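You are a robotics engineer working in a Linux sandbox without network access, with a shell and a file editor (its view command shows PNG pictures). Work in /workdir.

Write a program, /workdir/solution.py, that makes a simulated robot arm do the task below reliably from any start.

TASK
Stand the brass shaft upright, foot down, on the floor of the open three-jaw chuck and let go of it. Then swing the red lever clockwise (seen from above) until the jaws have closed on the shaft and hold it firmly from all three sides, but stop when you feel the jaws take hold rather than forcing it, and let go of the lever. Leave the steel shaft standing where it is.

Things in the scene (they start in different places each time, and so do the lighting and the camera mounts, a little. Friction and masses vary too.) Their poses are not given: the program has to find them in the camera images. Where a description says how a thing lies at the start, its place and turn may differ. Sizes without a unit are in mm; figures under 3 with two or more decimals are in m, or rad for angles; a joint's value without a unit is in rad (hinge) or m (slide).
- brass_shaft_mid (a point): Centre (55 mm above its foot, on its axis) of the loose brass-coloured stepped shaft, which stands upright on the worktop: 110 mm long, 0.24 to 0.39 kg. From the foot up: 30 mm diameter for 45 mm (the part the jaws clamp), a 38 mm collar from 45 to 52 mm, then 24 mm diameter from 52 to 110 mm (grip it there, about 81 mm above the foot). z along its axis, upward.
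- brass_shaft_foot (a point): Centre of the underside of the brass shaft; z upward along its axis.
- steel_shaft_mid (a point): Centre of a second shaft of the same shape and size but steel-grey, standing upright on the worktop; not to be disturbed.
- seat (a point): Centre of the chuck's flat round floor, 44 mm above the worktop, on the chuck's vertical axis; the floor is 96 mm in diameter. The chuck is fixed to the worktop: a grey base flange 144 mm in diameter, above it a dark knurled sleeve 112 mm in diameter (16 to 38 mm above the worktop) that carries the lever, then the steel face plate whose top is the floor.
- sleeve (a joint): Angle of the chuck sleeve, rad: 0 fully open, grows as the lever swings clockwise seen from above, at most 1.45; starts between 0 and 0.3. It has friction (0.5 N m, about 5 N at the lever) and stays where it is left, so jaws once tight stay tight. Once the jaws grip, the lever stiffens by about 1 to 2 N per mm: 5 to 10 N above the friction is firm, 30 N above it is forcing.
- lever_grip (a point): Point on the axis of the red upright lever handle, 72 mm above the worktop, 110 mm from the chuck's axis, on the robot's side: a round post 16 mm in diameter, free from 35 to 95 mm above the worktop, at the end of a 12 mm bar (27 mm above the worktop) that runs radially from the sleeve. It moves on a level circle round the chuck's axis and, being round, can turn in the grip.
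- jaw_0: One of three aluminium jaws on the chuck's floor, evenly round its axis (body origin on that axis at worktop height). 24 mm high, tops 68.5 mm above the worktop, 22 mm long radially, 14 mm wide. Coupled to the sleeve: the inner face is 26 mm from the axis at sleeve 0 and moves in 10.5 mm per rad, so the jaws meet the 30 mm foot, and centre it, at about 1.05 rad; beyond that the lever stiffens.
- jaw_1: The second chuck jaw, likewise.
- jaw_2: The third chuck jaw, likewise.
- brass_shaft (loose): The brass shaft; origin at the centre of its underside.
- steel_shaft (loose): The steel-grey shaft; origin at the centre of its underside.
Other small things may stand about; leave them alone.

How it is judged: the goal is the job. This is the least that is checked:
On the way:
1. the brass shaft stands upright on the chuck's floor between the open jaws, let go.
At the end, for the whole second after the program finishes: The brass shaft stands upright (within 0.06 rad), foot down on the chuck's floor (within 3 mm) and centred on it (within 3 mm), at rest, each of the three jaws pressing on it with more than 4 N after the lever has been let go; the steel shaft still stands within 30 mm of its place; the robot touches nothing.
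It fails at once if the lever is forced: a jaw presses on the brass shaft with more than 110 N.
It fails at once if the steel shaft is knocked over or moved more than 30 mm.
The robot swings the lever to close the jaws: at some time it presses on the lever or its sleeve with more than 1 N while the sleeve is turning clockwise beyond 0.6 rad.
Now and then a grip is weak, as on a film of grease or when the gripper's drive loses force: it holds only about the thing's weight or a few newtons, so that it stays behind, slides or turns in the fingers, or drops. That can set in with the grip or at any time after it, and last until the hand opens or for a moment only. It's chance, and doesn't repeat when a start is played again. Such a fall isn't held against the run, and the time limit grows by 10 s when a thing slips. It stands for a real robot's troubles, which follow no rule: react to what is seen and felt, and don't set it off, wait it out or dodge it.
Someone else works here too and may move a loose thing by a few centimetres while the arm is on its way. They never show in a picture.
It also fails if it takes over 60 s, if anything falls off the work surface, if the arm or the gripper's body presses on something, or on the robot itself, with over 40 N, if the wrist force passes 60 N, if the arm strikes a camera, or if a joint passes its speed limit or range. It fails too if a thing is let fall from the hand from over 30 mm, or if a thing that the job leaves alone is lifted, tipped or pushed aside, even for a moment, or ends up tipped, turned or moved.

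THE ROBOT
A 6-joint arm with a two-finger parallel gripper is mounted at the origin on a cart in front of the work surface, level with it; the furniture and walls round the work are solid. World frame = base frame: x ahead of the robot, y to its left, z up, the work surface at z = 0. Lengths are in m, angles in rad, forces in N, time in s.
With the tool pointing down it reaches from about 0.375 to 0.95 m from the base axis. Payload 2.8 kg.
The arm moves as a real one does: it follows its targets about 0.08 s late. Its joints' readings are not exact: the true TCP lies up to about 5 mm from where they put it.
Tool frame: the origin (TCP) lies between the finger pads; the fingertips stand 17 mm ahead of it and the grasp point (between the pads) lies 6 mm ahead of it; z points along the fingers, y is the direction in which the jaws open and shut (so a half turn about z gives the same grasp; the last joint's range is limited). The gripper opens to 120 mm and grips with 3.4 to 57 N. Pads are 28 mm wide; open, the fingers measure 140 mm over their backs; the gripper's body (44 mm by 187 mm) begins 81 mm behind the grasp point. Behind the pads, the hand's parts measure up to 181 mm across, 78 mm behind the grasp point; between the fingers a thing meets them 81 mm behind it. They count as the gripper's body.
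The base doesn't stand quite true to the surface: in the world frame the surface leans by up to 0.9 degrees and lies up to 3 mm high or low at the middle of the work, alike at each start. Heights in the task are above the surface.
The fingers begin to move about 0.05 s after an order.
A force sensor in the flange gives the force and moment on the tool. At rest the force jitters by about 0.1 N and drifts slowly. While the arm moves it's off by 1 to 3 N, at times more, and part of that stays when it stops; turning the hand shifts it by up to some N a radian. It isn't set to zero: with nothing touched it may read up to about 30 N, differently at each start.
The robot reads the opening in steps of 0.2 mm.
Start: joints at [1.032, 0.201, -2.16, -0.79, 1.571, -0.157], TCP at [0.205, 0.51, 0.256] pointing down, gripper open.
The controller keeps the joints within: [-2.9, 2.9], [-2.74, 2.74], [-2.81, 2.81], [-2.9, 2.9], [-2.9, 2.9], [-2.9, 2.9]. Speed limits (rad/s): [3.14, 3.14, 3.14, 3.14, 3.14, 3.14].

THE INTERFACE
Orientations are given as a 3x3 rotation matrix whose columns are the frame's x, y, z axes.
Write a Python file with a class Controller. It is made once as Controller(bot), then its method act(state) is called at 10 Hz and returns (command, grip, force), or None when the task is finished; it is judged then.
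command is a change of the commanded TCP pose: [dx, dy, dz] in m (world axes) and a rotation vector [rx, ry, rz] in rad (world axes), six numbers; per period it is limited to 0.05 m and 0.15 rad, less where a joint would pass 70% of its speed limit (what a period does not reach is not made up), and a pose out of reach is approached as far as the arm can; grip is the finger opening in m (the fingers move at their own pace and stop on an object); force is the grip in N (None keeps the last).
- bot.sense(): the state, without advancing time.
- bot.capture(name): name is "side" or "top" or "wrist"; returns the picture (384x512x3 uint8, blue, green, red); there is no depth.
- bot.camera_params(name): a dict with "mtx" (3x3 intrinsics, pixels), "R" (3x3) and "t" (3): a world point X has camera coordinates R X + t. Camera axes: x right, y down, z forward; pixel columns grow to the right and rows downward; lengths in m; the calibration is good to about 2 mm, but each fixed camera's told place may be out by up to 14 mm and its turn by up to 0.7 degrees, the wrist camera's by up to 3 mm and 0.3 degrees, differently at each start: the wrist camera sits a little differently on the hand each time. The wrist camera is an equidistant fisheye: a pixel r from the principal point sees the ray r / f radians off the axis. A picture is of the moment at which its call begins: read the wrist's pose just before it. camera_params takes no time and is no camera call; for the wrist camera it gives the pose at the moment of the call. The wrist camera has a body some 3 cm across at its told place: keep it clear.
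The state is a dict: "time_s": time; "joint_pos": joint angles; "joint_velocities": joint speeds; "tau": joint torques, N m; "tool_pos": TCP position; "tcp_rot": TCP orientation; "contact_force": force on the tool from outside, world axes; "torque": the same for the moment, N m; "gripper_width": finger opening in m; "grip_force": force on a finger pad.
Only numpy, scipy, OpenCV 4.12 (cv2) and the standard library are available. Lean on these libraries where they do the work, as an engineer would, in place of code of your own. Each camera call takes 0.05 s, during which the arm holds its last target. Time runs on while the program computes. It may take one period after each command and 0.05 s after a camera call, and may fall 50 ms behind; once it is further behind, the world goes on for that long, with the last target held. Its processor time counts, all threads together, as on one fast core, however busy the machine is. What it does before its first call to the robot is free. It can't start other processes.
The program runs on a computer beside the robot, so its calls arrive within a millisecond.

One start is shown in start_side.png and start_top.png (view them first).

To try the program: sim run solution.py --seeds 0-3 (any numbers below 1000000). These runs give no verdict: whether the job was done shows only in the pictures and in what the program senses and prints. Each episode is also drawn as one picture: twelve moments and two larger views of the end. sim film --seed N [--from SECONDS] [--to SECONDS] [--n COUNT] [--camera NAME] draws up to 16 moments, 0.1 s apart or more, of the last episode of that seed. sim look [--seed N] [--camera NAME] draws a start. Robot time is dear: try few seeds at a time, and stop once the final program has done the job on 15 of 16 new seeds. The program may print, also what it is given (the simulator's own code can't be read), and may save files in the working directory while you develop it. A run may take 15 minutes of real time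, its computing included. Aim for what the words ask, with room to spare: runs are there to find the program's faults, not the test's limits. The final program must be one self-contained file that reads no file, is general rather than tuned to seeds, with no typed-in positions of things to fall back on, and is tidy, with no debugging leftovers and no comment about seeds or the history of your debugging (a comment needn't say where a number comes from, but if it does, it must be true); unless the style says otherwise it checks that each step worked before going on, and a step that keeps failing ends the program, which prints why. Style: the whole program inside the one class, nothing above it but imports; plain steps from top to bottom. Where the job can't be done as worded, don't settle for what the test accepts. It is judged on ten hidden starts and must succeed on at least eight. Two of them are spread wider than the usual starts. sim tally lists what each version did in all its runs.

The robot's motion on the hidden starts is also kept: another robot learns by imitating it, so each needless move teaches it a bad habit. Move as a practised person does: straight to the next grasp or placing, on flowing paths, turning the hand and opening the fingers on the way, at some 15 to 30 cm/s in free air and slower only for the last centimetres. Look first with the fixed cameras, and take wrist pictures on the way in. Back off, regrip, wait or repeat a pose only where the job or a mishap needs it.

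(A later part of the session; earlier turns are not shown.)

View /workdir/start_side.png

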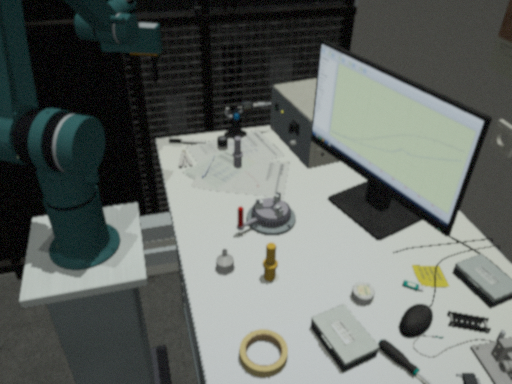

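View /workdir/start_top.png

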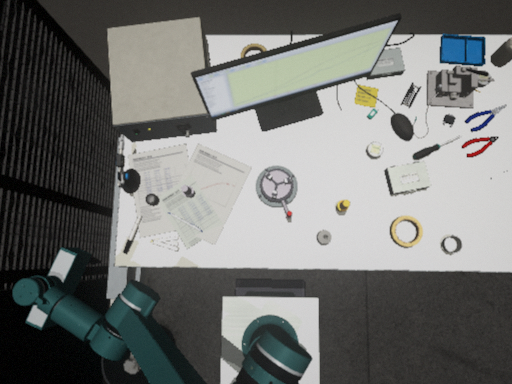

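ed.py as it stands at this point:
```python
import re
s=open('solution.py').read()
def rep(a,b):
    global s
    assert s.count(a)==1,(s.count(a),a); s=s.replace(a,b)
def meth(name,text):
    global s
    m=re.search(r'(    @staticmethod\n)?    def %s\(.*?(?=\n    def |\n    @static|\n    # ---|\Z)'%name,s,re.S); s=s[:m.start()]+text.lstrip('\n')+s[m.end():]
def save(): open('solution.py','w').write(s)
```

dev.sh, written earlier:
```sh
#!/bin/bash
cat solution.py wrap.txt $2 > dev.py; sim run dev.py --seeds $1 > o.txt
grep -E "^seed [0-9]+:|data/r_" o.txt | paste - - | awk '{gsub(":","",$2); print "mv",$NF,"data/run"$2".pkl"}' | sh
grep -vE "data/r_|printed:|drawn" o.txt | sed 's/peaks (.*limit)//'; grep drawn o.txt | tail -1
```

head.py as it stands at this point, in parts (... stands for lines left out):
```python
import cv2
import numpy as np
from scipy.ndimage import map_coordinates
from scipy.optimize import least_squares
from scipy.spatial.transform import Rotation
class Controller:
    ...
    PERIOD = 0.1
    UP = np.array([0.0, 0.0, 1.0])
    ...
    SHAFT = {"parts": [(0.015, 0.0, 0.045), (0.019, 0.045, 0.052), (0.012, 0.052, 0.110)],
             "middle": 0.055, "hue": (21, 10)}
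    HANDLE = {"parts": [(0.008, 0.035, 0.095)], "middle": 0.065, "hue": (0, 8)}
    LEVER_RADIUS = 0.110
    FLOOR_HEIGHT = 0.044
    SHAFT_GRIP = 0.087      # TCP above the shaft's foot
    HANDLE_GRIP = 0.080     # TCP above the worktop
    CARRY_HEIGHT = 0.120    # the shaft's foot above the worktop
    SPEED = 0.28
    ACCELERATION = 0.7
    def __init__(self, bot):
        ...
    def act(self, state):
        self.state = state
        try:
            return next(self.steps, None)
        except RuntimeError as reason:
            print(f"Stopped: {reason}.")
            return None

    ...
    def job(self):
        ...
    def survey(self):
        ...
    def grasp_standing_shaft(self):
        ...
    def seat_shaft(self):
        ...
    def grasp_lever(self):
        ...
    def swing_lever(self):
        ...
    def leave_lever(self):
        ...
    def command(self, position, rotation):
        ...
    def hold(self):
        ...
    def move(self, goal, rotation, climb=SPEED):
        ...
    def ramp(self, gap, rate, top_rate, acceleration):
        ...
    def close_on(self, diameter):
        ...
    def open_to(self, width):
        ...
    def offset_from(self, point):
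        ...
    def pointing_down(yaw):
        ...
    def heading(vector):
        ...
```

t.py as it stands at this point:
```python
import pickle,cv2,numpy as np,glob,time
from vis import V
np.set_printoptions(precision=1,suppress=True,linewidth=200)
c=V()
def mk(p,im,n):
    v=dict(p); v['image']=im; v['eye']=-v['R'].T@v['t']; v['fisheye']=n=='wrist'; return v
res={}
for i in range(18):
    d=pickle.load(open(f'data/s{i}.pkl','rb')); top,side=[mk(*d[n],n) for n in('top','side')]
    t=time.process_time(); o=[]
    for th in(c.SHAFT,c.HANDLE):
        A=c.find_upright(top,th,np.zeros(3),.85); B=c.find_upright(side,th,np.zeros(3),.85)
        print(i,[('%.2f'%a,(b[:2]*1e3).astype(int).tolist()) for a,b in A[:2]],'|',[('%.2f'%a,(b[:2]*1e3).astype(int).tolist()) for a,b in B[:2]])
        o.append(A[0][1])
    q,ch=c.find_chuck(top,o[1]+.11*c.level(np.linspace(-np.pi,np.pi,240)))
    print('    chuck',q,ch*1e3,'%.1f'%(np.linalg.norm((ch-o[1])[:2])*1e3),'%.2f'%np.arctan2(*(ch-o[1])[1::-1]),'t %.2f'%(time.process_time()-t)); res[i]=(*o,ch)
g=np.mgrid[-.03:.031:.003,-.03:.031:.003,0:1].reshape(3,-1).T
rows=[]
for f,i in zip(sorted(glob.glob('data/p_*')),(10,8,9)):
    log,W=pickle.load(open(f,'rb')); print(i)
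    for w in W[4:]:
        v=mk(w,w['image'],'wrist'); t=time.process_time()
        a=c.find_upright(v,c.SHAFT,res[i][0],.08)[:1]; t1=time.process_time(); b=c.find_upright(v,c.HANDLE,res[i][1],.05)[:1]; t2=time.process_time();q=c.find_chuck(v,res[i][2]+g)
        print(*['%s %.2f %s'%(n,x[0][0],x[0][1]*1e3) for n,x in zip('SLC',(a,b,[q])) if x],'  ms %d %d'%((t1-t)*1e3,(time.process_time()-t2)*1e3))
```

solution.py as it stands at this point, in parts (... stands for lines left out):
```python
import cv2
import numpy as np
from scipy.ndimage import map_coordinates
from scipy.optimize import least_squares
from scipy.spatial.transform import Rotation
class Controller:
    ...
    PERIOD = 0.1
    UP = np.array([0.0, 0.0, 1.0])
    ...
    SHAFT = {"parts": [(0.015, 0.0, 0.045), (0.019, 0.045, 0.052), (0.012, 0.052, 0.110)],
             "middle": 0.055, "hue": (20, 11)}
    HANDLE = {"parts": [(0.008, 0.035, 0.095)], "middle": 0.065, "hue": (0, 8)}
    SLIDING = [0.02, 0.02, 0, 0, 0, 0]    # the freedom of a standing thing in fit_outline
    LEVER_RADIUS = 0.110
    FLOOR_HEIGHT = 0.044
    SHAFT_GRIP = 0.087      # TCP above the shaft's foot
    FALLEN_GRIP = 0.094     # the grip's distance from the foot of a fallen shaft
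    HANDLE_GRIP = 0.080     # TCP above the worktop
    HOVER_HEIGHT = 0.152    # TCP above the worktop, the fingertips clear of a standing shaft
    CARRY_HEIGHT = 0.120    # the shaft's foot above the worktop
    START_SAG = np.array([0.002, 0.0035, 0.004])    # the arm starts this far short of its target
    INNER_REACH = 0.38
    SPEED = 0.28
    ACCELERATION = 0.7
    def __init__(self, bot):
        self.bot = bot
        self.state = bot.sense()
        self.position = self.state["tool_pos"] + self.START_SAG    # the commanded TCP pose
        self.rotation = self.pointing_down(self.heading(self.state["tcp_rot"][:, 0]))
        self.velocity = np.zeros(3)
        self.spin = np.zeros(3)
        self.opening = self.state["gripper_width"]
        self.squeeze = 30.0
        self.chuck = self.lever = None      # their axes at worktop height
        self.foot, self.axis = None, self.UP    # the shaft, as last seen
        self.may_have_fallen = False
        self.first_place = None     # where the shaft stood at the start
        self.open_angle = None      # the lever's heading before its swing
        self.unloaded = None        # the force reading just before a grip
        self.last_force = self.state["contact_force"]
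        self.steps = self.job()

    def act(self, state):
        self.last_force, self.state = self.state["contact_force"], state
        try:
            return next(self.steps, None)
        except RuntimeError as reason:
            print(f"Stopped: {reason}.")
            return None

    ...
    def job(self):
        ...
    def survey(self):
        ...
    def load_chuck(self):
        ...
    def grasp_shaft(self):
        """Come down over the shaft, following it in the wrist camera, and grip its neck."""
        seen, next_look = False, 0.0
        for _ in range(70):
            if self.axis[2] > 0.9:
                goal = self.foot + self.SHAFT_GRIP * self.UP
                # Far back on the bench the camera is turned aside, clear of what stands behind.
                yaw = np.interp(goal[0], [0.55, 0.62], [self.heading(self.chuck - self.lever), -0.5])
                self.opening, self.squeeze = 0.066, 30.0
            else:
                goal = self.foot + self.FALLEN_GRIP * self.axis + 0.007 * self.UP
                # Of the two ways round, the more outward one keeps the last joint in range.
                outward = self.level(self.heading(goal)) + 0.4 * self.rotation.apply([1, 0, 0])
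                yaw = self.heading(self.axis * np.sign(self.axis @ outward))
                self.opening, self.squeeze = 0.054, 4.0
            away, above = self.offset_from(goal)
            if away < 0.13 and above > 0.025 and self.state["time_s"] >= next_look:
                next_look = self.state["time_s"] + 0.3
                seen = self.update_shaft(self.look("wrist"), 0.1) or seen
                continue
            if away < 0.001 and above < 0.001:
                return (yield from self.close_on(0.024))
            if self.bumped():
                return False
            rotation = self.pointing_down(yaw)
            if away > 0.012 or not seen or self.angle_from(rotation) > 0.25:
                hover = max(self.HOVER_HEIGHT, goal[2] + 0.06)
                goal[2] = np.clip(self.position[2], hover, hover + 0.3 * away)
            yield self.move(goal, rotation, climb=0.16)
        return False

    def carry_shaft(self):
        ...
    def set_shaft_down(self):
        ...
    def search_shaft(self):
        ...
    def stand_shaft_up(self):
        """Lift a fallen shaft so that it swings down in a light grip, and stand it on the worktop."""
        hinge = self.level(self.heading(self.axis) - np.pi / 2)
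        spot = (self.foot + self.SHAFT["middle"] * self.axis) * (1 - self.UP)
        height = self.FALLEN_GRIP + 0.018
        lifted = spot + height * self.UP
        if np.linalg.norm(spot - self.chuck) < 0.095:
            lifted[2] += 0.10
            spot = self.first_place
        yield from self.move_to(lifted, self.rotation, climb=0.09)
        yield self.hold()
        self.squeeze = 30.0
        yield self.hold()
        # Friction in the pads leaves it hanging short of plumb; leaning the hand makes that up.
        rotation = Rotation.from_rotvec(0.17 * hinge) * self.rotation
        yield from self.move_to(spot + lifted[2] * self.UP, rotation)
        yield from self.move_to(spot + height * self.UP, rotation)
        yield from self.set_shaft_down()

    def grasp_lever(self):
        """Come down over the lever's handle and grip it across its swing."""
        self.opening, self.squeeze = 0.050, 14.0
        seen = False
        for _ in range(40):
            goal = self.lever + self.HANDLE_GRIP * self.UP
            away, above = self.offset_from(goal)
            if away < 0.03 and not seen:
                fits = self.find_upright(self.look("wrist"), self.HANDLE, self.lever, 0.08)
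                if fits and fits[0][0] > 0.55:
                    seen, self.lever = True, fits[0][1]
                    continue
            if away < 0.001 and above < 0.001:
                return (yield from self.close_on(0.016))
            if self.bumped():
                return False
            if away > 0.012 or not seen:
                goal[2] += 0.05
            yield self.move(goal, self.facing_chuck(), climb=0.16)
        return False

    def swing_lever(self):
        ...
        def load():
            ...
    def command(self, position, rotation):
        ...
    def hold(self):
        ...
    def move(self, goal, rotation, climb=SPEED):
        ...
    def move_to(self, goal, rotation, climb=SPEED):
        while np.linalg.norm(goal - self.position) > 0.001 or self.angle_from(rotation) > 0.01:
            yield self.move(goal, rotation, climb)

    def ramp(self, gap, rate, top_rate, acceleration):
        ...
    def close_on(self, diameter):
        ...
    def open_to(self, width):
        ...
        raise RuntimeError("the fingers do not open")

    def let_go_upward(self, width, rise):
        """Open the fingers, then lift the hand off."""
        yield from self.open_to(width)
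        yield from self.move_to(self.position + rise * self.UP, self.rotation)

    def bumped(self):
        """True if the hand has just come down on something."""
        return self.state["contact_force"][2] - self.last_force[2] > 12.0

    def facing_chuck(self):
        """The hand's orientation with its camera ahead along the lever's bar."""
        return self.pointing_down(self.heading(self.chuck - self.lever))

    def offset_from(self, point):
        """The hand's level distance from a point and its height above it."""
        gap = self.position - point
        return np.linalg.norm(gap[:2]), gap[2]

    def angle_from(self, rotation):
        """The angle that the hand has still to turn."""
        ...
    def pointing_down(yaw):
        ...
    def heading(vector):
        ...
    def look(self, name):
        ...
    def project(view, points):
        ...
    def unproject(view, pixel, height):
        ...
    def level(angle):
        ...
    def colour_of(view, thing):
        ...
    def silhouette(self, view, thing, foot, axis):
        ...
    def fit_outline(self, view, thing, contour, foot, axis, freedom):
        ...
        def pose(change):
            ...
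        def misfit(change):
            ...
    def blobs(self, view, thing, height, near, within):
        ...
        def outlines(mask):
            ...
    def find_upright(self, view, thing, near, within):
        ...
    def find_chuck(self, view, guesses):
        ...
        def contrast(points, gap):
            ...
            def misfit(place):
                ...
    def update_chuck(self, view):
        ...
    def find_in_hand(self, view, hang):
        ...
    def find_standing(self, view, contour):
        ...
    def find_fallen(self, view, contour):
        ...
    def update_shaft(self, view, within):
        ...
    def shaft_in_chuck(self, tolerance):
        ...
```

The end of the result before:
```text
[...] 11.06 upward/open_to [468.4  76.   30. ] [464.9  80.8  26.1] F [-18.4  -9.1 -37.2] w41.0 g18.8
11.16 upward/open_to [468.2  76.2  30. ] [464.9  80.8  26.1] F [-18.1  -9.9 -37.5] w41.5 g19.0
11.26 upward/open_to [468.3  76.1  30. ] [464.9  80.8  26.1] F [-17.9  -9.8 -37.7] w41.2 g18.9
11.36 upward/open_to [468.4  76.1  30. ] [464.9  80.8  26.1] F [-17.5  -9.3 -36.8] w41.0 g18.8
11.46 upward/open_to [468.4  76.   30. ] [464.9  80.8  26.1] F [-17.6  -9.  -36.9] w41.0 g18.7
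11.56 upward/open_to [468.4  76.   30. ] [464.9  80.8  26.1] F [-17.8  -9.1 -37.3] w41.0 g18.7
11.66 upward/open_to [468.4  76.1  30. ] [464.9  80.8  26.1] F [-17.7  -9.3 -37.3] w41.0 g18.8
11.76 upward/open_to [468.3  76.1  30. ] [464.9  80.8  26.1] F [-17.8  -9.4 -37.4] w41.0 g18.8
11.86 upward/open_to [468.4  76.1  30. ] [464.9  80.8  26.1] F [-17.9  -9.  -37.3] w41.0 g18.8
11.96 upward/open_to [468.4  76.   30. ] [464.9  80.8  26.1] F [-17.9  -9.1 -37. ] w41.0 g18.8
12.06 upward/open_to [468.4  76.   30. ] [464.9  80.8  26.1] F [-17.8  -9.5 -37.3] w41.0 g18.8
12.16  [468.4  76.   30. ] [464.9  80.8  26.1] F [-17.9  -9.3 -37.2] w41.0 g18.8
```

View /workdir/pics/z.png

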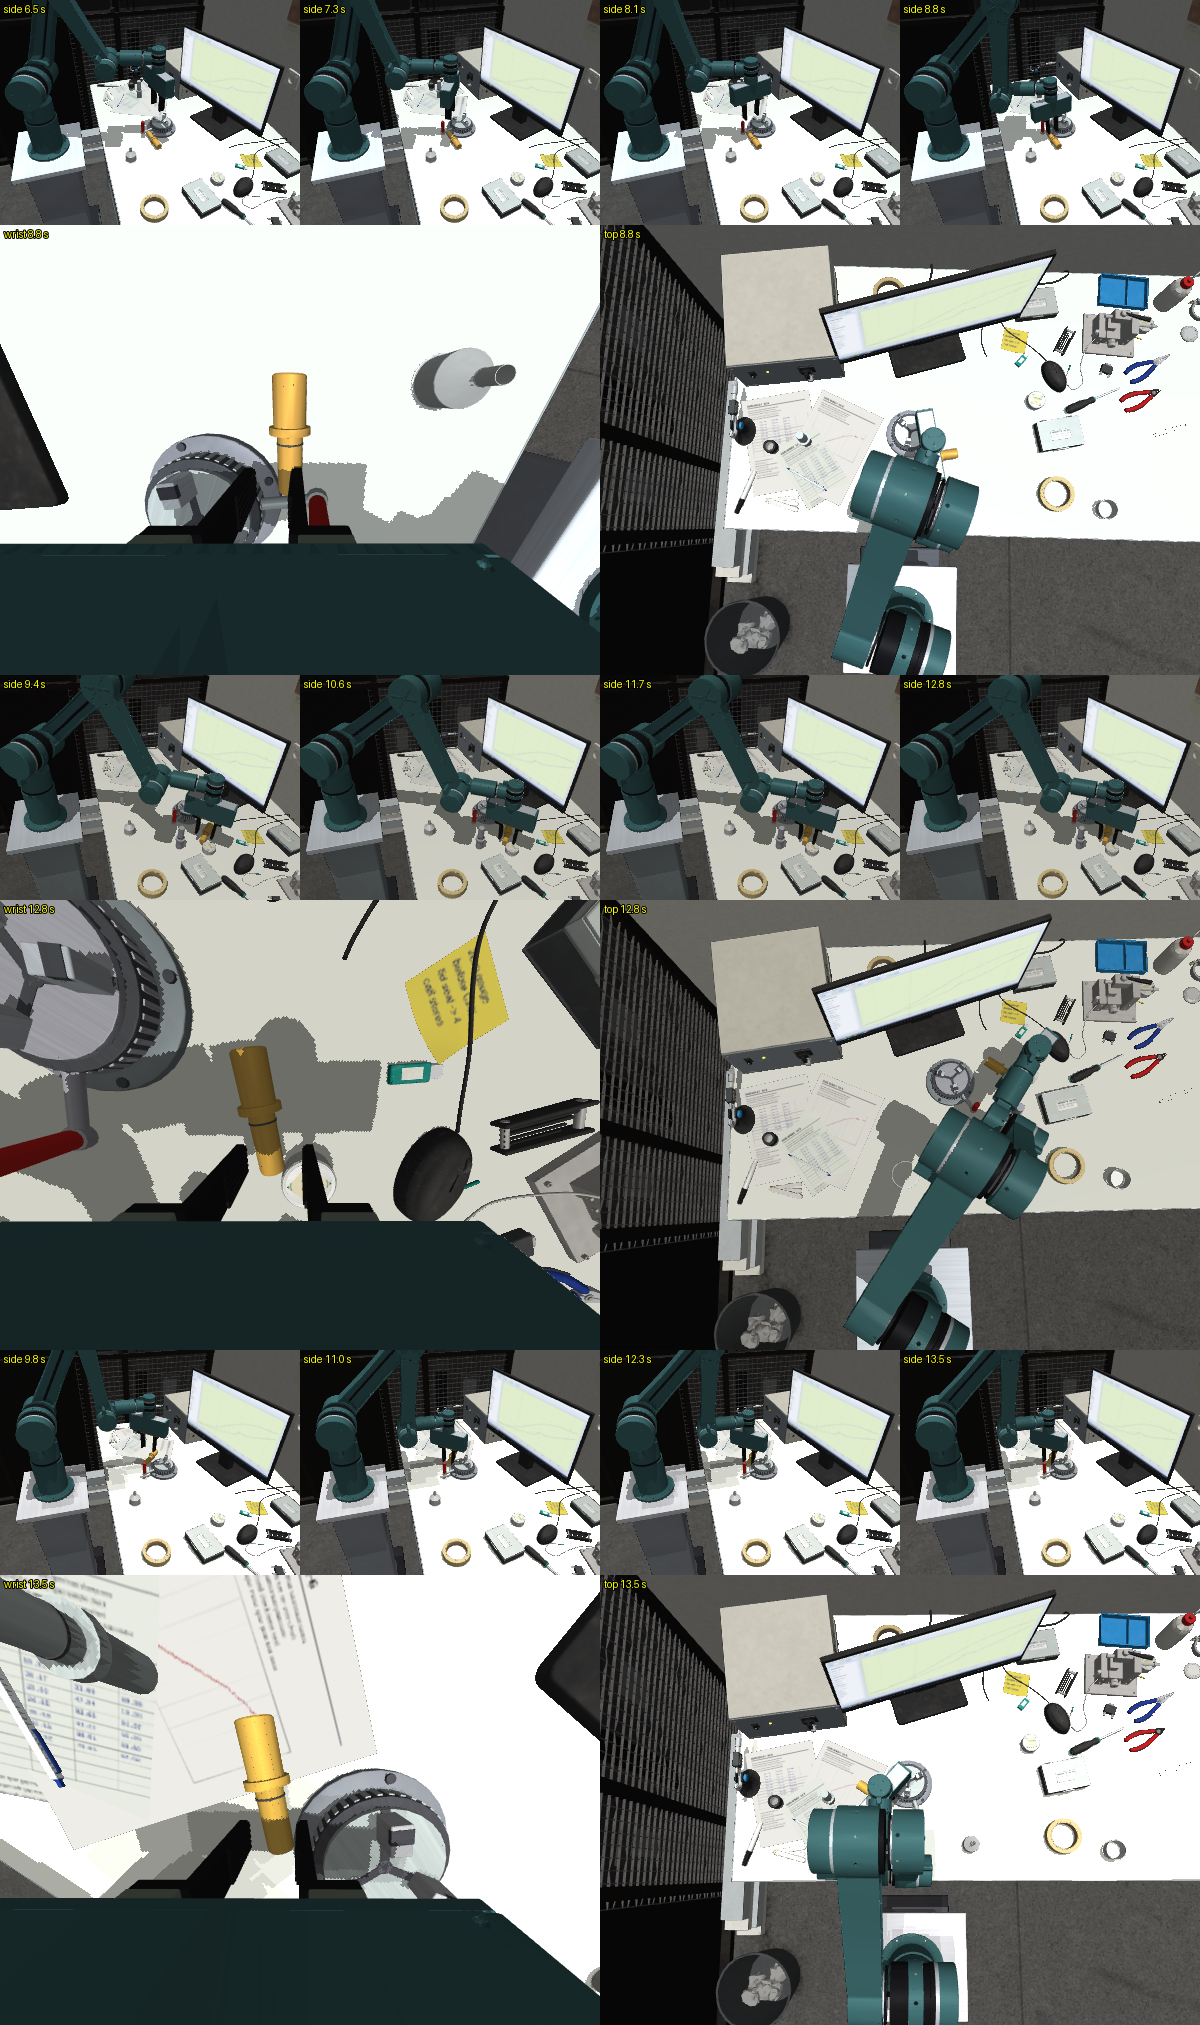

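```bash
cd /workdir; python3 - <<'E'
from ed import *
import ed
rep("* self.axis + 0.007 * self.UP","* self.axis + 0.011 * self.UP")
rep("self.opening, self.squeeze = 0.054, 4.0\n",'''self.opening, self.squeeze = (0.066 if self.position[2] > 0.13 else 0.036), 4.0
                climb = 0.12 if self.position[2] > 0.11 else 0.04
''')
rep("self.opening, self.squeeze = 0.066, 30.0\n","self.opening, self.squeeze, climb = 0.066, 30.0, 0.16\n")
rep("yield self.move(goal, rotation, climb=0.16)","yield self.move(goal, rotation, climb)")
rep("height = self.FALLEN_GRIP + 0.018","height = self.FALLEN_GRIP + 0.022")
ed.s=ed.s.replace('''            if self.bumped():
                return False
''','''            if self.bumped():
                yield from self.back_off()
                return False
''')
meth('bumped','''
    def bumped(self):
        """True if the hand has just come down on something."""
        return self.upthrust[-1] - np.median(self.upthrust[-9:]) > 10.0

    def back_off(self):
        """Stop dead and lift straight off whatever was touched."""
        self.velocity = np.zeros(3)
        yield from self.move_to(self.position + 0.06 * self.UP, self.rotation)
''')
rep('        self.last_force = self.state["contact_force"]\n','        self.upthrust = []          # the vertical force readings so far\n')
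rep('        self.last_force, self.state = self.state["contact_force"], state\n','        self.state = state\n        self.upthrust.append(state["contact_force"][2])\n')
save()
E
./dev.sh 12 i_drop.txt; ./dev.sh 13-17 i_over.txt; cat solution.py
```

```text
seed 12: ran (27.5 s)
  : {'wrist_N': 27.19, 'joint_speed': 0.35}
    Stopped: the shaft could not be stood in the chuck.
1 run
seed 12 drawn, picture: /workdir/pics/film_69_12.png
seed 13: ran (35.35 s)
  : {'wrist_N': 23.55, 'joint_speed': 0.52}; upsets: ['brass_shaft was moved 32 mm at 2.7 s']
    The jaws hold: 6.1 N above the lever's friction.
    Done: the shaft is clamped in the chuck.
seed 14: ran (29.92 s, 1.37 s of it while the program computed)
  : {'wrist_N': 18.54, 'joint_speed': 0.49}
    Stopped: the shaft could not be stood in the chuck.
seed 15: ran (25.7 s)
  : {'wrist_N': 10.94, 'joint_speed': 0.49}
    The jaws hold: 6.4 N above the lever's friction.
    Done: the shaft is clamped in the chuck.
seed 16: ran (27.45 s, 0.05 s of it while the program computed)
  : {'wrist_N': 16.35, 'joint_speed': 0.51}; upsets: ['brass_shaft was moved 20 mm at 2.8 s']
    The jaws hold: 7.7 N above the lever's friction.
    Done: the shaft is clamped in the chuck.
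seed 17: ran (25.42 s, 0.17 s of it while the program computed)
  : {'wrist_N': 25.11, 'joint_speed': 0.5}
    The jaws hold: 6.3 N above the lever's friction.
    Done: the shaft is clamped in the chuck.
5 run
seed 17 drawn, picture: /workdir/pics/film_74_17.png
import cv2
import numpy as np
from scipy.ndimage import map_coordinates
from scipy.optimize import least_squares
from scipy.spatial.transform import Rotation


class Controller:
    """Stands the brass shaft in the chuck, then swings the lever until the jaws hold it.

    Each step of the job is a generator that yields one command per control period.
    """

    PERIOD = 0.1
    UP = np.array([0.0, 0.0, 1.0])

    # Round things: stacked cylinders (radius, from, to) and OpenCV hue (middle, half range).
    SHAFT = {"parts": [(0.015, 0.0, 0.045), (0.019, 0.045, 0.052), (0.012, 0.052, 0.110)],
             "middle": 0.055, "hue": (20, 11)}
    HANDLE = {"parts": [(0.008, 0.035, 0.095)], "middle": 0.065, "hue": (0, 8)}
    SLIDING = [0.02, 0.02, 0, 0, 0, 0]    # the freedom of a standing thing in fit_outline
    LEVER_RADIUS = 0.110
    FLOOR_HEIGHT = 0.044

    SHAFT_GRIP = 0.087      # TCP above the shaft's foot
    FALLEN_GRIP = 0.094     # the grip's distance from the foot of a fallen shaft
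    HANDLE_GRIP = 0.080     # TCP above the worktop
    HOVER_HEIGHT = 0.152    # TCP above the worktop, the fingertips clear of a standing shaft
    CARRY_HEIGHT = 0.120    # the shaft's foot above the worktop
    START_SAG = np.array([0.002, 0.0035, 0.004])    # the arm starts this far short of its target
    INNER_REACH = 0.38
    SPEED = 0.28
    ACCELERATION = 0.7

    def __init__(self, bot):
        self.bot = bot
        self.state = bot.sense()
        self.position = self.state["tool_pos"] + self.START_SAG    # the commanded TCP pose
        self.rotation = self.pointing_down(self.heading(self.state["tcp_rot"][:, 0]))
        self.velocity = np.zeros(3)
        self.spin = np.zeros(3)
        self.opening = self.state["gripper_width"]
        self.squeeze = 30.0
        self.chuck = self.lever = None      # their axes at worktop height
        self.foot, self.axis = None, self.UP    # the shaft, as last seen
        self.may_have_fallen = False
        self.first_place = None     # where the shaft stood at the start
        self.open_angle = None      # the lever's heading before its swing
        self.unloaded = None        # the force reading just before a grip
        self.upthrust = []          # the vertical force readings so far
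        self.steps = self.job()

    def act(self, state):
        self.state = state
        self.upthrust.append(state["contact_force"][2])
        try:
            return next(self.steps, None)
        except RuntimeError as reason:
            print(f"Stopped: {reason}.")
            return None

    # ---------------------------------------------------------------- the job

    def job(self):
        self.survey()

        for _ in range(5):
            if (yield from self.load_chuck()):
                break
            yield from self.search_shaft()
        else:
            raise RuntimeError("the shaft could not be stood in the chuck")

        for _ in range(3):
            tight = (yield from self.grasp_lever()) and (yield from self.swing_lever())
            yield from self.let_go_upward(0.042, 0.055)
            if tight:
                break
        else:
            raise RuntimeError("the jaws were not felt to take hold")

        if not (self.update_shaft(self.look("wrist"), 0.05) and self.shaft_in_chuck(0.008)):
            raise RuntimeError("the lever is tight, but the shaft is not seen standing in the chuck")
        print("Done: the shaft is clamped in the chuck.")

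    def survey(self):
        """Find the shaft, the lever and the chuck in the top camera."""
        around = self.LEVER_RADIUS * self.level(np.linspace(-np.pi, np.pi, 240))
        for _ in range(3):
            view = self.look("top")
            shafts = self.find_upright(view, self.SHAFT, np.zeros(3), 0.85)
            chucks = [(*self.find_chuck(view, lever + around), lever)
                      for _, lever in self.find_upright(view, self.HANDLE, np.zeros(3), 0.8)]
            if shafts and chucks:
                overlap, self.foot = shafts[0]
                seen, self.chuck, self.lever = max(chucks, key=lambda fit: fit[0])
                if overlap > 0.45 and seen > 0.6:
                    self.chuck[2] = 0.0
                    self.first_place = self.foot
                    return
        raise RuntimeError("the top camera does not show the brass shaft and the chuck")

    def load_chuck(self):
        """One try at getting the shaft into the chuck; true once it is seen standing there."""
        if not self.shaft_in_chuck(0.012):
            if not (yield from self.grasp_shaft()):
                return False
            if self.axis[2] < 0.9:
                yield from self.stand_shaft_up()
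                return False
            if not ((yield from self.carry_shaft()) and (yield from self.set_shaft_down())):
                return False
            self.foot = self.chuck + self.FLOOR_HEIGHT * self.UP
        # The open fingers slide off the shaft towards the lever, which brings it into full view.
        goal = self.lever + (self.HANDLE_GRIP + 0.05) * self.UP
        while self.offset_from(goal)[0] > 0.05:
            yield self.move(goal, self.facing_chuck())
        view = self.look("wrist")
        self.update_chuck(view)
        return self.update_shaft(view, 0.05) and self.shaft_in_chuck(0.014)

    def grasp_shaft(self):
        """Come down over the shaft, following it in the wrist camera, and grip its neck."""
        seen, next_look = False, 0.0
        for _ in range(70):
            if self.axis[2] > 0.9:
                goal = self.foot + self.SHAFT_GRIP * self.UP
                # Far back on the bench the camera is turned aside, clear of what stands behind.
                yaw = np.interp(goal[0], [0.55, 0.62], [self.heading(self.chuck - self.lever), -0.5])
                self.opening, self.squeeze, climb = 0.066, 30.0, 0.16
            else:
                goal = self.foot + self.FALLEN_GRIP * self.axis + 0.011 * self.UP
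                # Of the two ways round, the more outward one keeps the last joint in range.
                outward = self.level(self.heading(goal)) + 0.4 * self.rotation.apply([1, 0, 0])
                yaw = self.heading(self.axis * np.sign(self.axis @ outward))
                self.opening, self.squeeze = (0.066 if self.position[2] > 0.13 else 0.036), 4.0
                climb = 0.12 if self.position[2] > 0.11 else 0.04
            away, above = self.offset_from(goal)
            if away < 0.13 and above > 0.025 and self.state["time_s"] >= next_look:
                next_look = self.state["time_s"] + 0.3
                seen = self.update_shaft(self.look("wrist"), 0.1) or seen
                continue
            if away < 0.001 and above < 0.001:
                return (yield from self.close_on(0.024))
            if self.bumped():
                yield from self.back_off()
                return False
            rotation = self.pointing_down(yaw)
            if away > 0.012 or not seen or self.angle_from(rotation) > 0.25:
                hover = max(self.HOVER_HEIGHT, goal[2] + 0.06)
                goal[2] = np.clip(self.position[2], hover, hover + 0.3 * away)
            yield self.move(goal, rotation, climb)
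        return False

    def carry_shaft(self):
        """Lift the shaft over everything on the bench and bring it down between the jaws."""
        hang = self.state["tcp_rot"].T @ (self.foot - self.state["tool_pos"])
        clear = self.CARRY_HEIGHT - self.FLOOR_HEIGHT
        seen, next_look = False, self.state["time_s"] + 0.3
        for _ in range(70):
            if self.state["gripper_width"] < 0.020:
                return False
            rotation = self.facing_chuck()
            goal = self.chuck + self.FLOOR_HEIGHT * self.UP - rotation.apply(hang)
            away, above = self.offset_from(goal)
            if self.state["time_s"] >= next_look:
                view = self.look("wrist")
                next_look = self.state["time_s"] + 0.4
                hang = self.find_in_hand(view, hang)
                if away < 0.17:
                    seen = self.update_chuck(view) or seen
                continue
            if away < 0.002 and above < 0.011 and seen:
                return True
            if away > 0.03 and above < clear - 0.06:
                goal[:2] = self.position[:2]
            goal[2] += clear if away > 0.025 or not seen else 0.007
            yield self.move(goal, rotation, climb=0.22)
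        raise RuntimeError("the wrist camera does not show the chuck")

    def set_shaft_down(self):
        """Lower the shaft until what is under it takes its weight, then open the fingers."""
        # A shaft that slides in the fingers lands unfelt; at this depth it is down either way.
        lowest = self.position - 0.026 * self.UP
        loads = [self.state["contact_force"][2]]
        while self.offset_from(lowest)[1] > 0.001:
            if self.state["gripper_width"] < 0.020:
                return False
            if loads[-1] > np.median(loads) + (4.0 if len(loads) > 3 else 8.0):
                break
            yield self.move(lowest, self.rotation, climb=0.02)
            loads.append(self.state["contact_force"][2])
        yield from self.open_to(0.050)
        return True

    def search_shaft(self):
        """The shaft is not where it should be: get the hand clear and find it again."""
        self.may_have_fallen = True
        yield from self.let_go_upward(0.066, max(0.0, 0.2 - self.position[2]))
        yield from self.open_to(0.11)
        # A mishap may have kept the arm from its target; plan on from where it really is.
        if np.linalg.norm(self.state["tool_pos"] - self.position) > 0.005:
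            self.position = np.array(self.state["tool_pos"])
            self.rotation = Rotation.from_matrix(self.state["tcp_rot"])
        self.foot = self.position * (1 - self.UP)
        for _ in range(12):
            before = self.foot
            found = any(self.update_shaft(self.look(name), 0.35) for name in ("wrist", "top", "side"))
            if found and np.linalg.norm(self.foot - before) < 0.003:
                return
            yield self.hold()
        raise RuntimeError("the shaft is not seen at rest anywhere")

    def stand_shaft_up(self):
        """Lift a fallen shaft so that it swings down in a light grip, and stand it on the worktop."""
        hinge = self.level(self.heading(self.axis) - np.pi / 2)
        spot = (self.foot + self.SHAFT["middle"] * self.axis) * (1 - self.UP)
        height = self.FALLEN_GRIP + 0.022
        lifted = spot + height * self.UP
        if np.linalg.norm(spot - self.chuck) < 0.095:
            lifted[2] += 0.10
            spot = self.first_place
        yield from self.move_to(lifted, self.rotation, climb=0.09)
        yield self.hold()
        self.squeeze = 30.0
        yield self.hold()
        # Friction in the pads leaves it hanging short of plumb; leaning the hand makes that up.
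        rotation = Rotation.from_rotvec(0.17 * hinge) * self.rotation
        yield from self.move_to(spot + lifted[2] * self.UP, rotation)
        yield from self.move_to(spot + height * self.UP, rotation)
        yield from self.set_shaft_down()

    def grasp_lever(self):
        """Come down over the lever's handle and grip it across its swing."""
        self.opening, self.squeeze = 0.050, 14.0
        seen = False
        for _ in range(40):
            goal = self.lever + self.HANDLE_GRIP * self.UP
            away, above = self.offset_from(goal)
            if away < 0.03 and not seen:
                fits = self.find_upright(self.look("wrist"), self.HANDLE, self.lever, 0.08)
                if fits and fits[0][0] > 0.55:
                    seen, self.lever = True, fits[0][1]
                    continue
            if away < 0.001 and above < 0.001:
                return (yield from self.close_on(0.016))
            if self.bumped():
                yield from self.back_off()
                return False
            if away > 0.012 or not seen:
                goal[2] += 0.05
            yield self.move(goal, self.facing_chuck(), climb=0.16)
        return False

    def swing_lever(self):
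        """Swing the lever clockwise; true once it pushes back firmly above its friction."""
        angle = self.heading(self.chuck - self.position)
        radius, height = self.offset_from(self.chuck)
        if self.open_angle is None:
            self.open_angle = angle

        def load():
            """Force on the hand: against the swing, towards the chuck, upward."""
            force = self.state["contact_force"] - self.unloaded
            return force @ self.level(angle - np.pi / 2), force @ self.level(angle), force[2]

        speed, pushes = 0.0, []
        while self.open_angle - angle < 1.3 and abs(self.state["gripper_width"] - 0.016) < 0.006:
            push, inward, upward = load()
            # The jaws cannot meet the shaft within the first 0.75 rad.
            speed = min(speed + 0.05, np.interp(self.open_angle - angle, [0.48, 0.7], [0.14, 0.022]))
            friction = np.median(pushes[-14:-1]) if len(pushes) > 6 else 6.0
            if push > friction + (4.0 if speed < 0.03 else 9.0):
                yield self.hold()
                yield self.hold()
                if load()[0] > friction + 6.0:
                    print(f"The jaws hold: {load()[0] - friction:.1f} N above the lever's friction.")
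                    return True
                speed = 0.012
            pushes.append(push)
            # Giving way across the swing keeps the hand on the lever's true circle.
            radius -= np.clip(0.00004 * inward, -0.0005, 0.0005)
            height += np.clip(0.00002 * upward, -0.0003, 0.0003)
            angle -= speed * self.PERIOD / self.LEVER_RADIUS
< truncated lines 311-343 >
..._rate, acceleration):
        """The next rate of a motion that is to close the gap and stop there."""
        distance, notch = np.linalg.norm(gap) + 1e-12, acceleration * self.PERIOD
        braking = np.sqrt(2 * acceleration * distance + notch ** 2 / 4) - notch / 2
        change = gap / distance * min(top_rate, braking, distance / self.PERIOD) - rate
        limit = notch * (1.5 if change @ rate < 0 else 1.0)
        return rate + change * min(1.0, limit / (np.linalg.norm(change) + 1e-12))

    def close_on(self, diameter):
        """Close the fingers; true if they press properly on something of this diameter."""
        self.opening = 0.0
        for _ in range(8):
            before = self.state["gripper_width"]
            if before > diameter + 0.012:
                self.unloaded = np.array(self.state["contact_force"])
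            yield self.hold()
            width = self.state["gripper_width"]
            if before - width < 0.001 and self.state["grip_force"] > 0.5 * self.squeeze:
                return abs(width - diameter) < 0.003
        return False

    def open_to(self, width):
        """Open the fingers while the hand comes to a stop."""
        self.opening = width
        for _ in range(15):
            if self.state["gripper_width"] > width - 0.012:
                return
            yield self.move(self.position, self.rotation)
        raise RuntimeError("the fingers do not open")

    def let_go_upward(self, width, rise):
        """Open the fingers, then lift the hand off."""
        yield from self.open_to(width)
        yield from self.move_to(self.position + rise * self.UP, self.rotation)

    def bumped(self):
        """True if the hand has just come down on something."""
        return self.upthrust[-1] - np.median(self.upthrust[-9:]) > 10.0

    def back_off(self):
        """Stop dead and lift straight off whatever was touched."""
        self.velocity = np.zeros(3)
        yield from self.move_to(self.position + 0.06 * self.UP, self.rotation)

    def facing_chuck(self):
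        """The hand's orientation with its camera ahead along the lever's bar."""
        return self.pointing_down(self.heading(self.chuck - self.lever))

    def offset_from(self, point):
        """The hand's level distance from a point and its height above it."""
        gap = self.position - point
        return np.linalg.norm(gap[:2]), gap[2]

    def angle_from(self, rotation):
        """The angle that the hand has still to turn."""
        return (rotation * self.rotation.inv()).magnitude()

    @staticmethod
    def pointing_down(yaw):
        return Rotation.from_euler("xz", [np.pi, yaw])

    @staticmethod
    def heading(vector):
        return np.arctan2(vector[1], vector[0])

    # ---------------------------------------------------------------- cameras

    def look(self, name):
        """Take a picture and keep it together with the camera's pose."""
        view = {key: np.asarray(value) for key, value in self.bot.camera_params(name).items()}
        view["hand"] = self.bot.sense()
        view["image"] = self.bot.capture(name)
        view["eye"] = -view["R"].T @ view["t"]
        view["fisheye"] = name == "wrist"
        return view

    @staticmethod
    def project(view, points):
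        """World points to pixels."""
        local = points @ view["R"].T + view["t"]
        across, depth = local[..., :2], local[..., 2:]
        if view["fisheye"]:
            off_axis = np.linalg.norm(across, axis=-1, keepdims=True) + 1e-12
            plane = across * np.arctan2(off_axis, depth) / off_axis
        else:
            plane = across / depth
        return plane * np.diag(view["mtx"])[:2] + view["mtx"][:2, 2]

    @staticmethod
    def unproject(view, pixel, height):
        """The world point at this height that a pixel sees."""
        plane = (pixel - view["mtx"][:2, 2]) / np.diag(view["mtx"])[:2]
        if view["fisheye"]:
            angle = np.linalg.norm(plane) + 1e-12
            plane = plane * np.tan(angle) / angle
        ray = view["R"].T @ np.append(plane, 1.0)
        return view["eye"] + ray * (height - view["eye"][2]) / ray[2]

    @staticmethod
    def level(angle):
        """Level unit vectors with these headings."""
        return np.stack([np.cos(angle), np.sin(angle), np.zeros_like(angle)], axis=-1)

    @staticmethod
    def colour_of(view, thing):
        """Saturation and chroma where the hue is the thing's, light tint and haze taken out."""
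        image = cv2.GaussianBlur(view["image"], (3, 3), 0.6)
        sample = image[::6, ::6].reshape(-1, 3).astype(float)
        sample = sample[np.argsort(sample.sum(axis=1))]
        black = sample[:len(sample) // 30].mean()
        gain = 200 / (np.median(sample[-len(sample) // 4:], axis=0) - black)
        image = cv2.transform(image, np.column_stack([np.diag(gain), -black * gain]))
        hue, saturation, value = cv2.split(cv2.cvtColor(image, cv2.COLOR_BGR2HSV))
        middle, spread = thing["hue"]
        right_hue = np.abs((hue.astype(np.int16) - middle + 90) % 180 - 90) <= spread
        saturation = saturation * (right_hue & (value > 25))
        return saturation, cv2.multiply(saturation, value, scale=1 / 255)

    def silhouette(self, view, thing, foot, axis):
        """One convex outline in the picture for each cylinder of the thing."""
        across = np.linalg.svd(axis[None])[2][1:]
        circle = self.level(np.linspace(0, 2 * np.pi, 24, endpoint=False))[:, :2] @ across
        outlines = []
        for radius, *ends in thing["parts"]:
            rims = np.vstack([foot + end * axis + radius * circle for end in ends])
            pixels = self.project(view, rims)
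            corners = cv2.convexHull(pixels.astype(np.float32), returnPoints=False)
            outlines.append(pixels[corners.ravel()])
        return outlines

    def fit_outline(self, view, thing, contour, foot, axis, freedom):
        """Fit the thing to a blob; freedom is how far foot and axis may stray from the guess.

        Returns the overlap of blob and fitted silhouette (0 to 1), the foot and the axis.
        """
        edge = contour[::1 + len(contour) // 90, 0].astype(float)
        middle = foot + thing["middle"] * axis
        ways = np.diag(freedom)[np.flatnonzero(freedom)]

        def pose(change):
            shift, tilt = np.split(change[:-1] @ ways, 2)
            tilted = (axis + tilt) / np.linalg.norm(axis + tilt)
            return middle + shift - thing["middle"] * tilted, tilted

        def misfit(change):
            distances = []
            for outline in self.silhouette(view, thing, *pose(change)):
                normals = (np.roll(outline, -1, axis=0) - outline)[:, ::-1] * [1, -1]
                normals /= np.linalg.norm(normals, axis=1, keepdims=True)
                distances.append((edge @ normals.T - (outline * normals).sum(axis=1)).max(axis=1))
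            # The last unknown is how far blur has shrunk the blob all round, in pixels.
            return np.append(np.min(distances, axis=0) + change[-1], change)

        foot, axis = pose(least_squares(misfit, np.zeros(len(ways) + 1), loss="cauchy", f_scale=0.8,
                                        max_nfev=15, ftol=1e-3).x)
        blob, model = np.zeros((2, *view["image"].shape[:2]), np.uint8)
        cv2.drawContours(blob, [contour], 0, 1, cv2.FILLED)
        for outline in self.silhouette(view, thing, foot, axis):
            cv2.fillConvexPoly(model, np.round(outline).astype(np.int32), 1)
        return cv2.countNonZero(blob & model) / cv2.countNonZero(blob | model), foot, axis

    def blobs(self, view, thing, height, near, within):
        """Blobs of the thing's colour near a place: (contour, world point at this height)."""
        def outlines(mask):
            mask = cv2.morphologyEx(mask.astype(np.uint8), cv2.MORPH_CLOSE, np.ones((3, 3)))
            contours, _ = cv2.findContours(mask, cv2.RETR_EXTERNAL, cv2.CHAIN_APPROX_NONE)
            return [c for c in contours if cv2.contourArea(c) > (100 if view["fisheye"] else 8)]

        saturation, chroma = self.colour_of(view, thing)
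        found = []
        for patch in outlines(saturation > 42):
            # Saturation parts the thing from paler neighbours; half its chroma marks its edge.
            inside = cv2.drawContours(np.zeros_like(chroma), [patch], 0, 1, cv2.FILLED)
            core = inside & (saturation > 0.55 * np.percentile(saturation[inside > 0], 95))
            rim = cv2.dilate(core, np.ones((5, 5))) & (chroma > 0.5 * np.median(chroma[core > 0]))
            for contour in outlines(rim | cv2.erode(core, np.ones((5, 5)))):
                point = self.unproject(view, contour[:, 0].mean(axis=0), height)
                if np.linalg.norm((point - near)[:2]) < within:
                    found.append((contour, point))
        return found

    def find_upright(self, view, thing, near, within):
        """Fits of the thing standing at the height of near, best first: (overlap, foot)."""
        fits = [self.fit_outline(view, thing, contour, point - thing["middle"] * self.UP,
                                 self.UP, self.SLIDING)[:2]
                for contour, point in self.blobs(view, thing, near[2] + thing["middle"], near, within)]
        return sorted(fits, key=lambda fit: -fit[0])

    def find_chuck(self, view, guesses):
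        """Pick the guess that best fits the rims of floor and flange, and refine it on them.

        Returns the share of the rims that was seen and the chuck's axis at worktop height.
        """
        grey = cv2.cvtColor(view["image"], cv2.COLOR_BGR2GRAY).astype(np.float32)
        shade = np.log(cv2.GaussianBlur(grey, (3, 3), 0.7) + 10)
        spokes = self.level(np.linspace(0, 2 * np.pi, 40, endpoint=False))
        facing = spokes @ (view["eye"] - guesses.mean(axis=0)) > 0.072
        rims = np.vstack([0.048 * spokes + self.FLOOR_HEIGHT * self.UP,
                          0.072 * spokes + np.outer(np.where(facing, 0.0, 0.010), self.UP)])
        to_bright = np.vstack([-spokes, spokes])

        def contrast(points, gap):
            pixels = self.project(view, np.stack([points + gap * to_bright, points - gap * to_bright]))
            bright, dark = map_coordinates(shade, [pixels[..., 1], pixels[..., 0]], order=1,
                                           cval=np.nan)
            return np.nan_to_num(bright - dark)

        scores = np.clip(contrast(guesses[:, None] + rims, 0.003), -0.25, 0.25).sum(axis=1)
        centre = guesses[np.argmax(scores)]
        for span in (0.006, 0.003):
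            probes = centre + rims + np.linspace(-span, span, 25)[:, None, None] * to_bright
            steps = contrast(probes, 0.001)
            seen = steps.max(axis=0) > 0.05
            if seen.mean() < 0.25:
                return 0.0, centre
            edges = probes[steps.argmax(axis=0), np.arange(len(rims))][seen]
            pixels = self.project(view, edges)
            normals = self.project(view, edges + 0.001 * to_bright[seen]) - pixels
            normals /= np.linalg.norm(normals, axis=1, keepdims=True)

            def misfit(place):
                off = ((self.project(view, place + rims[seen]) - pixels) * normals).sum(axis=1)
                return np.append(off, place[2] / 0.006)

            fit = least_squares(misfit, centre, loss="cauchy", f_scale=0.6, x_scale=0.001, max_nfev=15)
            centre = fit.x
        return np.sum(np.abs(fit.fun[:-1]) < 0.8) / len(rims), centre

    def update_chuck(self, view):
        """Correct the chuck's place, and the lever's with it, from a wrist picture."""
        grid = np.mgrid[-0.033:0.034:0.003, -0.033:0.034:0.003, 0:1].reshape(3, -1).T
        seen, centre = self.find_chuck(view, self.chuck + grid)
        if seen < 0.45:
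            return False
        self.lever, self.chuck = self.lever + centre - self.chuck, centre
        return True

    def find_in_hand(self, view, hang):
        """The held shaft's foot in the tool frame, given the last estimate of it."""
        tcp, turn = view["hand"]["tool_pos"], view["hand"]["tcp_rot"]
        guess = tcp + turn @ hang
        for contour, _ in self.blobs(view, self.SHAFT, guess[2] + self.SHAFT["middle"], guess, 0.04):
            overlap, foot, _ = self.fit_outline(view, self.SHAFT, contour, guess, -turn[:, 2],
                                                [0.004, 0.004, 0.01, 0, 0, 0])
            if overlap > 0.7:
                change = turn.T @ (foot - tcp) - hang
                # A big change is a slip; small ones are mostly noise, and are averaged.
                return hang + change * (1.0 if abs(change[2]) > 0.010 else 0.3)
        return hang

    def find_standing(self, view, contour):
        """Readings of a blob as the shaft on its foot, in the chuck or on the worktop."""
        middle, fits = self.SHAFT["middle"], []
        for floor, nearest, farthest in ((self.chuck[2] + self.FLOOR_HEIGHT, 0, 0.05), (0, 0.07, 1)):
            foot = self.unproject(view, contour[:, 0].mean(axis=0), floor + middle) - middle * self.UP
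            if nearest <= np.linalg.norm((foot - self.chuck)[:2]) < farthest:
                fits.append(self.fit_outline(view, self.SHAFT, contour, foot, self.UP, self.SLIDING))
        return fits

    def find_fallen(self, view, contour):
        """Readings of a blob as the shaft lying one way round or the other."""
        pixel = contour[:, 0].mean(axis=0)
        # On the chuck it may lie at any height and slant; elsewhere it lies level on its collar.
        on_chuck = np.linalg.norm((self.unproject(view, pixel, 0.05) - self.chuck)[:2]) < 0.1
        height = 0.05 if on_chuck else 0.019
        freedom = [0.02, 0.02, 0.02 * on_chuck, 0.3, 0.3, 0.3 * on_chuck]
        centre = self.unproject(view, pixel, height)
        along = cv2.fitLine(contour, cv2.DIST_L2, 0, 0.01, 0.01)[:2, 0]
        axis = self.level(self.heading(self.unproject(view, pixel + along, height) - centre))
        return [self.fit_outline(view, self.SHAFT, contour, centre - self.SHAFT["middle"] * way,
                                 way, freedom) for way in (axis, -axis)]

    def update_shaft(self, view, within):
        """Look for the shaft near its last place; true if it was found."""
        middle, fits = self.foot + self.SHAFT["middle"] * self.axis, []
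        for contour, _ in self.blobs(view, self.SHAFT, middle[2], middle, within):
            fits += self.find_standing(view, contour)
            if self.may_have_fallen:
                fits += self.find_fallen(view, contour)
        fits = [fit for fit in fits if fit[0] > (0.68 if self.may_have_fallen else 0.55)]
        if fits:
            _, self.foot, self.axis = max(fits, key=lambda fit: fit[0])
        return bool(fits)

    def shaft_in_chuck(self, tolerance):
        """True if the shaft was last seen standing this near the chuck's axis."""
        return self.axis[2] > 0.9 and np.linalg.norm((self.foot - self.chuck)[:2]) < tolerance
```

```bash
cd /workdir; python3 - <<'E'
from ed import *
import ed
rep('''in the top camera."""''','''with the fixed cameras."""''')
rep('''        for _ in range(3):
            view = self.look("top")
''','''        for name in ("top", "side", "top", "side"):
            view = self.look(name)
''')
rep("the top camera does not show","the fixed cameras do not show")
rep('if view["fisheye"] else 8)','if view["fisheye"] else 4)')
rep("fits[0][0] > 0.55","fits[0][0] > 0.4")
rep("        goal = self.lever + (self.HANDLE_GRIP + 0.05) * self.UP\n","        goal = np.append(self.lever[:2], max(self.position[2], self.HANDLE_GRIP + 0.05))\n")
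rep('next_look = self.state["time_s"] + 0.4','next_look = self.state["time_s"] + max(0.4, (away - 0.1) / self.SPEED)')
rep("above < 0.011 and seen:","above < 0.011 and seen and self.angle_from(rotation) < 0.02:")
rep("        self.may_have_fallen = True\n","        self.may_have_fallen = True\n        self.velocity[2] = max(0.0, self.velocity[2])\n")
a=ed.s.index('        self.position = self.state["tool_pos"] + self.START'); b=ed.s.index('        self.steps =')
ed.s=ed.s[:a]+'''        # What is being commanded.
        self.position = self.state["tool_pos"] + self.START_SAG
        self.rotation = self.pointing_down(self.heading(self.state["tcp_rot"][:, 0]))
        self.velocity, self.spin = np.zeros(3), np.zeros(3)
        self.opening, self.squeeze = self.state["gripper_width"], 30.0
        # What has been seen and felt.
        self.chuck = self.lever = None          # their axes at worktop height
        self.foot, self.axis = None, self.UP    # the shaft, as last seen
        self.first_place = None                 # where the shaft stood at the start
        self.may_have_fallen = False
        self.open_angle = None                  # the lever's heading before its swing
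        self.unloaded = self.state["contact_force"]    # the force reading just before a grip
        self.upthrust = []                      # the vertical force readings so far
'''+ed.s[b:]
rep("freedom is how far foot and axis may stray from the guess","freedom is how far place and axis (xyz each) may stray")
save()
E
cat > t8.py <<'E'
import pickle,numpy as np,cv2
from solution import Controller
np.set_printoptions(precision=0,suppress=True)
for i in range(18):
    d=pickle.load(open(f'data/s{i}.pkl','rb')); o=[]
    for cam in('top','side'):
        class B:
            def sense(s): return d['st']
            def capture(s,n): return d[cam][1]
            def camera_params(s,n): return d[cam][0]
        c=Controller(B())
        try: c.survey(); o+=[np.r_[c.foot[:2],c.chuck[:2],c.lever[:2]]*1e3,[cv2.contourArea(k) for k,_ in c.blobs(c.look(cam),c.HANDLE,.065,c.lever,.03)]]
        except RuntimeError: o.append('no')
    print(i,*o)
E
OMP_NUM_THREADS=1 python3 t8.py; sim run solution.py --seeds 100-107 | grep -v -E "printed|drawn" | sed 's/peaks (.*limit)//'
```

```text
0 [ 551. -222.  562.   91.  458.   59.] [16.5] [ 537. -217.  559.  129.  440.   54.] [49.0]
1 [ 424. -358.  514.   68.  426.    2.] [12.0] no
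2 [ 463. -350.  578.   72.  475.   56.] [12.5] no
3 [ 622. -306.  622. -156.  525. -208.] [17.5] no
4 [ 446. -250.  585.    3.  479.  -10.] [15.0] no
5 [498. 170. 572. -35. 470. -58.] [14.0] no
6 [457. 217. 597. -66. 498. -97.] [12.5] no
7 [ 467. -371.  576.  149.  476.  117.] [13.0] no
8 [565. 308. 542.  79. 458.   6.] [12.5] no
9 [596. 267. 633. -26. 538. -82.] [10.5] no
10 [ 403. -151.  600.  -72.  497.  -93.] [15.0] no
11 [524. 327. 614.  88. 508.  61.] [17.0] no
12 [ 463. -210.  540.   -4.  440.  -41.] [12.5] no
13 [ 630. -246.  540.   63.  435.   27.] [13.0] no
14 [ 625.  257.  632. -114.  543. -179.] [24.5] no
15 [516. 376. 606. -15. 497. -21.] [14.5] no
16 [ 421. -331.  521.   -5.  417.  -38.] [14.0] no
17 [381. 205. 593. -43. 493. -73.] [13.0] no
seed 100: ran (12.05 s)
  : {'wrist_N': 16.64, 'joint_speed': 0.5}
    The jaws hold: 8.2 N above the lever's friction.
    Done: the shaft is clamped in the chuck.
seed 101: ran (14.55 s)
  : {'wrist_N': 19.47, 'joint_speed': 0.48}
    The jaws hold: 6.7 N above the lever's friction.
    Done: the shaft is clamped in the chuck.
seed 102: ran (13.35 s)
  : {'wrist_N': 17.15, 'joint_speed': 0.5}; upsets: ['brass_shaft was moved 26 mm at 2.7 s']
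    The jaws hold: 8.1 N above the lever's friction.
    Done: the shaft is clamped in the chuck.
seed 103: ran (11.55 s)
  : {'wrist_N': 17.4, 'joint_speed': 0.49}; upsets: ['brass_shaft was moved 18 mm at 1.0 s']
    The jaws hold: 6.6 N above the lever's friction.
    Done: the shaft is clamped in the chuck.
seed 104: ran (11.15 s)
  : {'wrist_N': 28.8, 'joint_speed': 0.51}
    The jaws hold: 6.9 N above the lever's friction.
    Done: the shaft is clamped in the chuck.
seed 105: ran (14.05 s)
  : {'wrist_N': 27.68, 'joint_speed': 0.49}; upsets: ['brass_shaft was moved 29 mm at 2.8 s']
    The jaws hold: 6.3 N above the lever's friction.
    Done: the shaft is clamped in the chuck.
seed 106: ran (12.75 s)
  : {'wrist_N': 18.46, 'joint_speed': 0.5}
    The jaws hold: 6.4 N above the lever's friction.
    Done: the shaft is clamped in the chuck.
seed 107: ran (14.15 s)
  : {'wrist_N': 19.64, 'joint_speed': 0.48}
    The jaws hold: 7.3 N above the lever's friction.
    Done: the shaft is clamped in the chuck.
8 run
```

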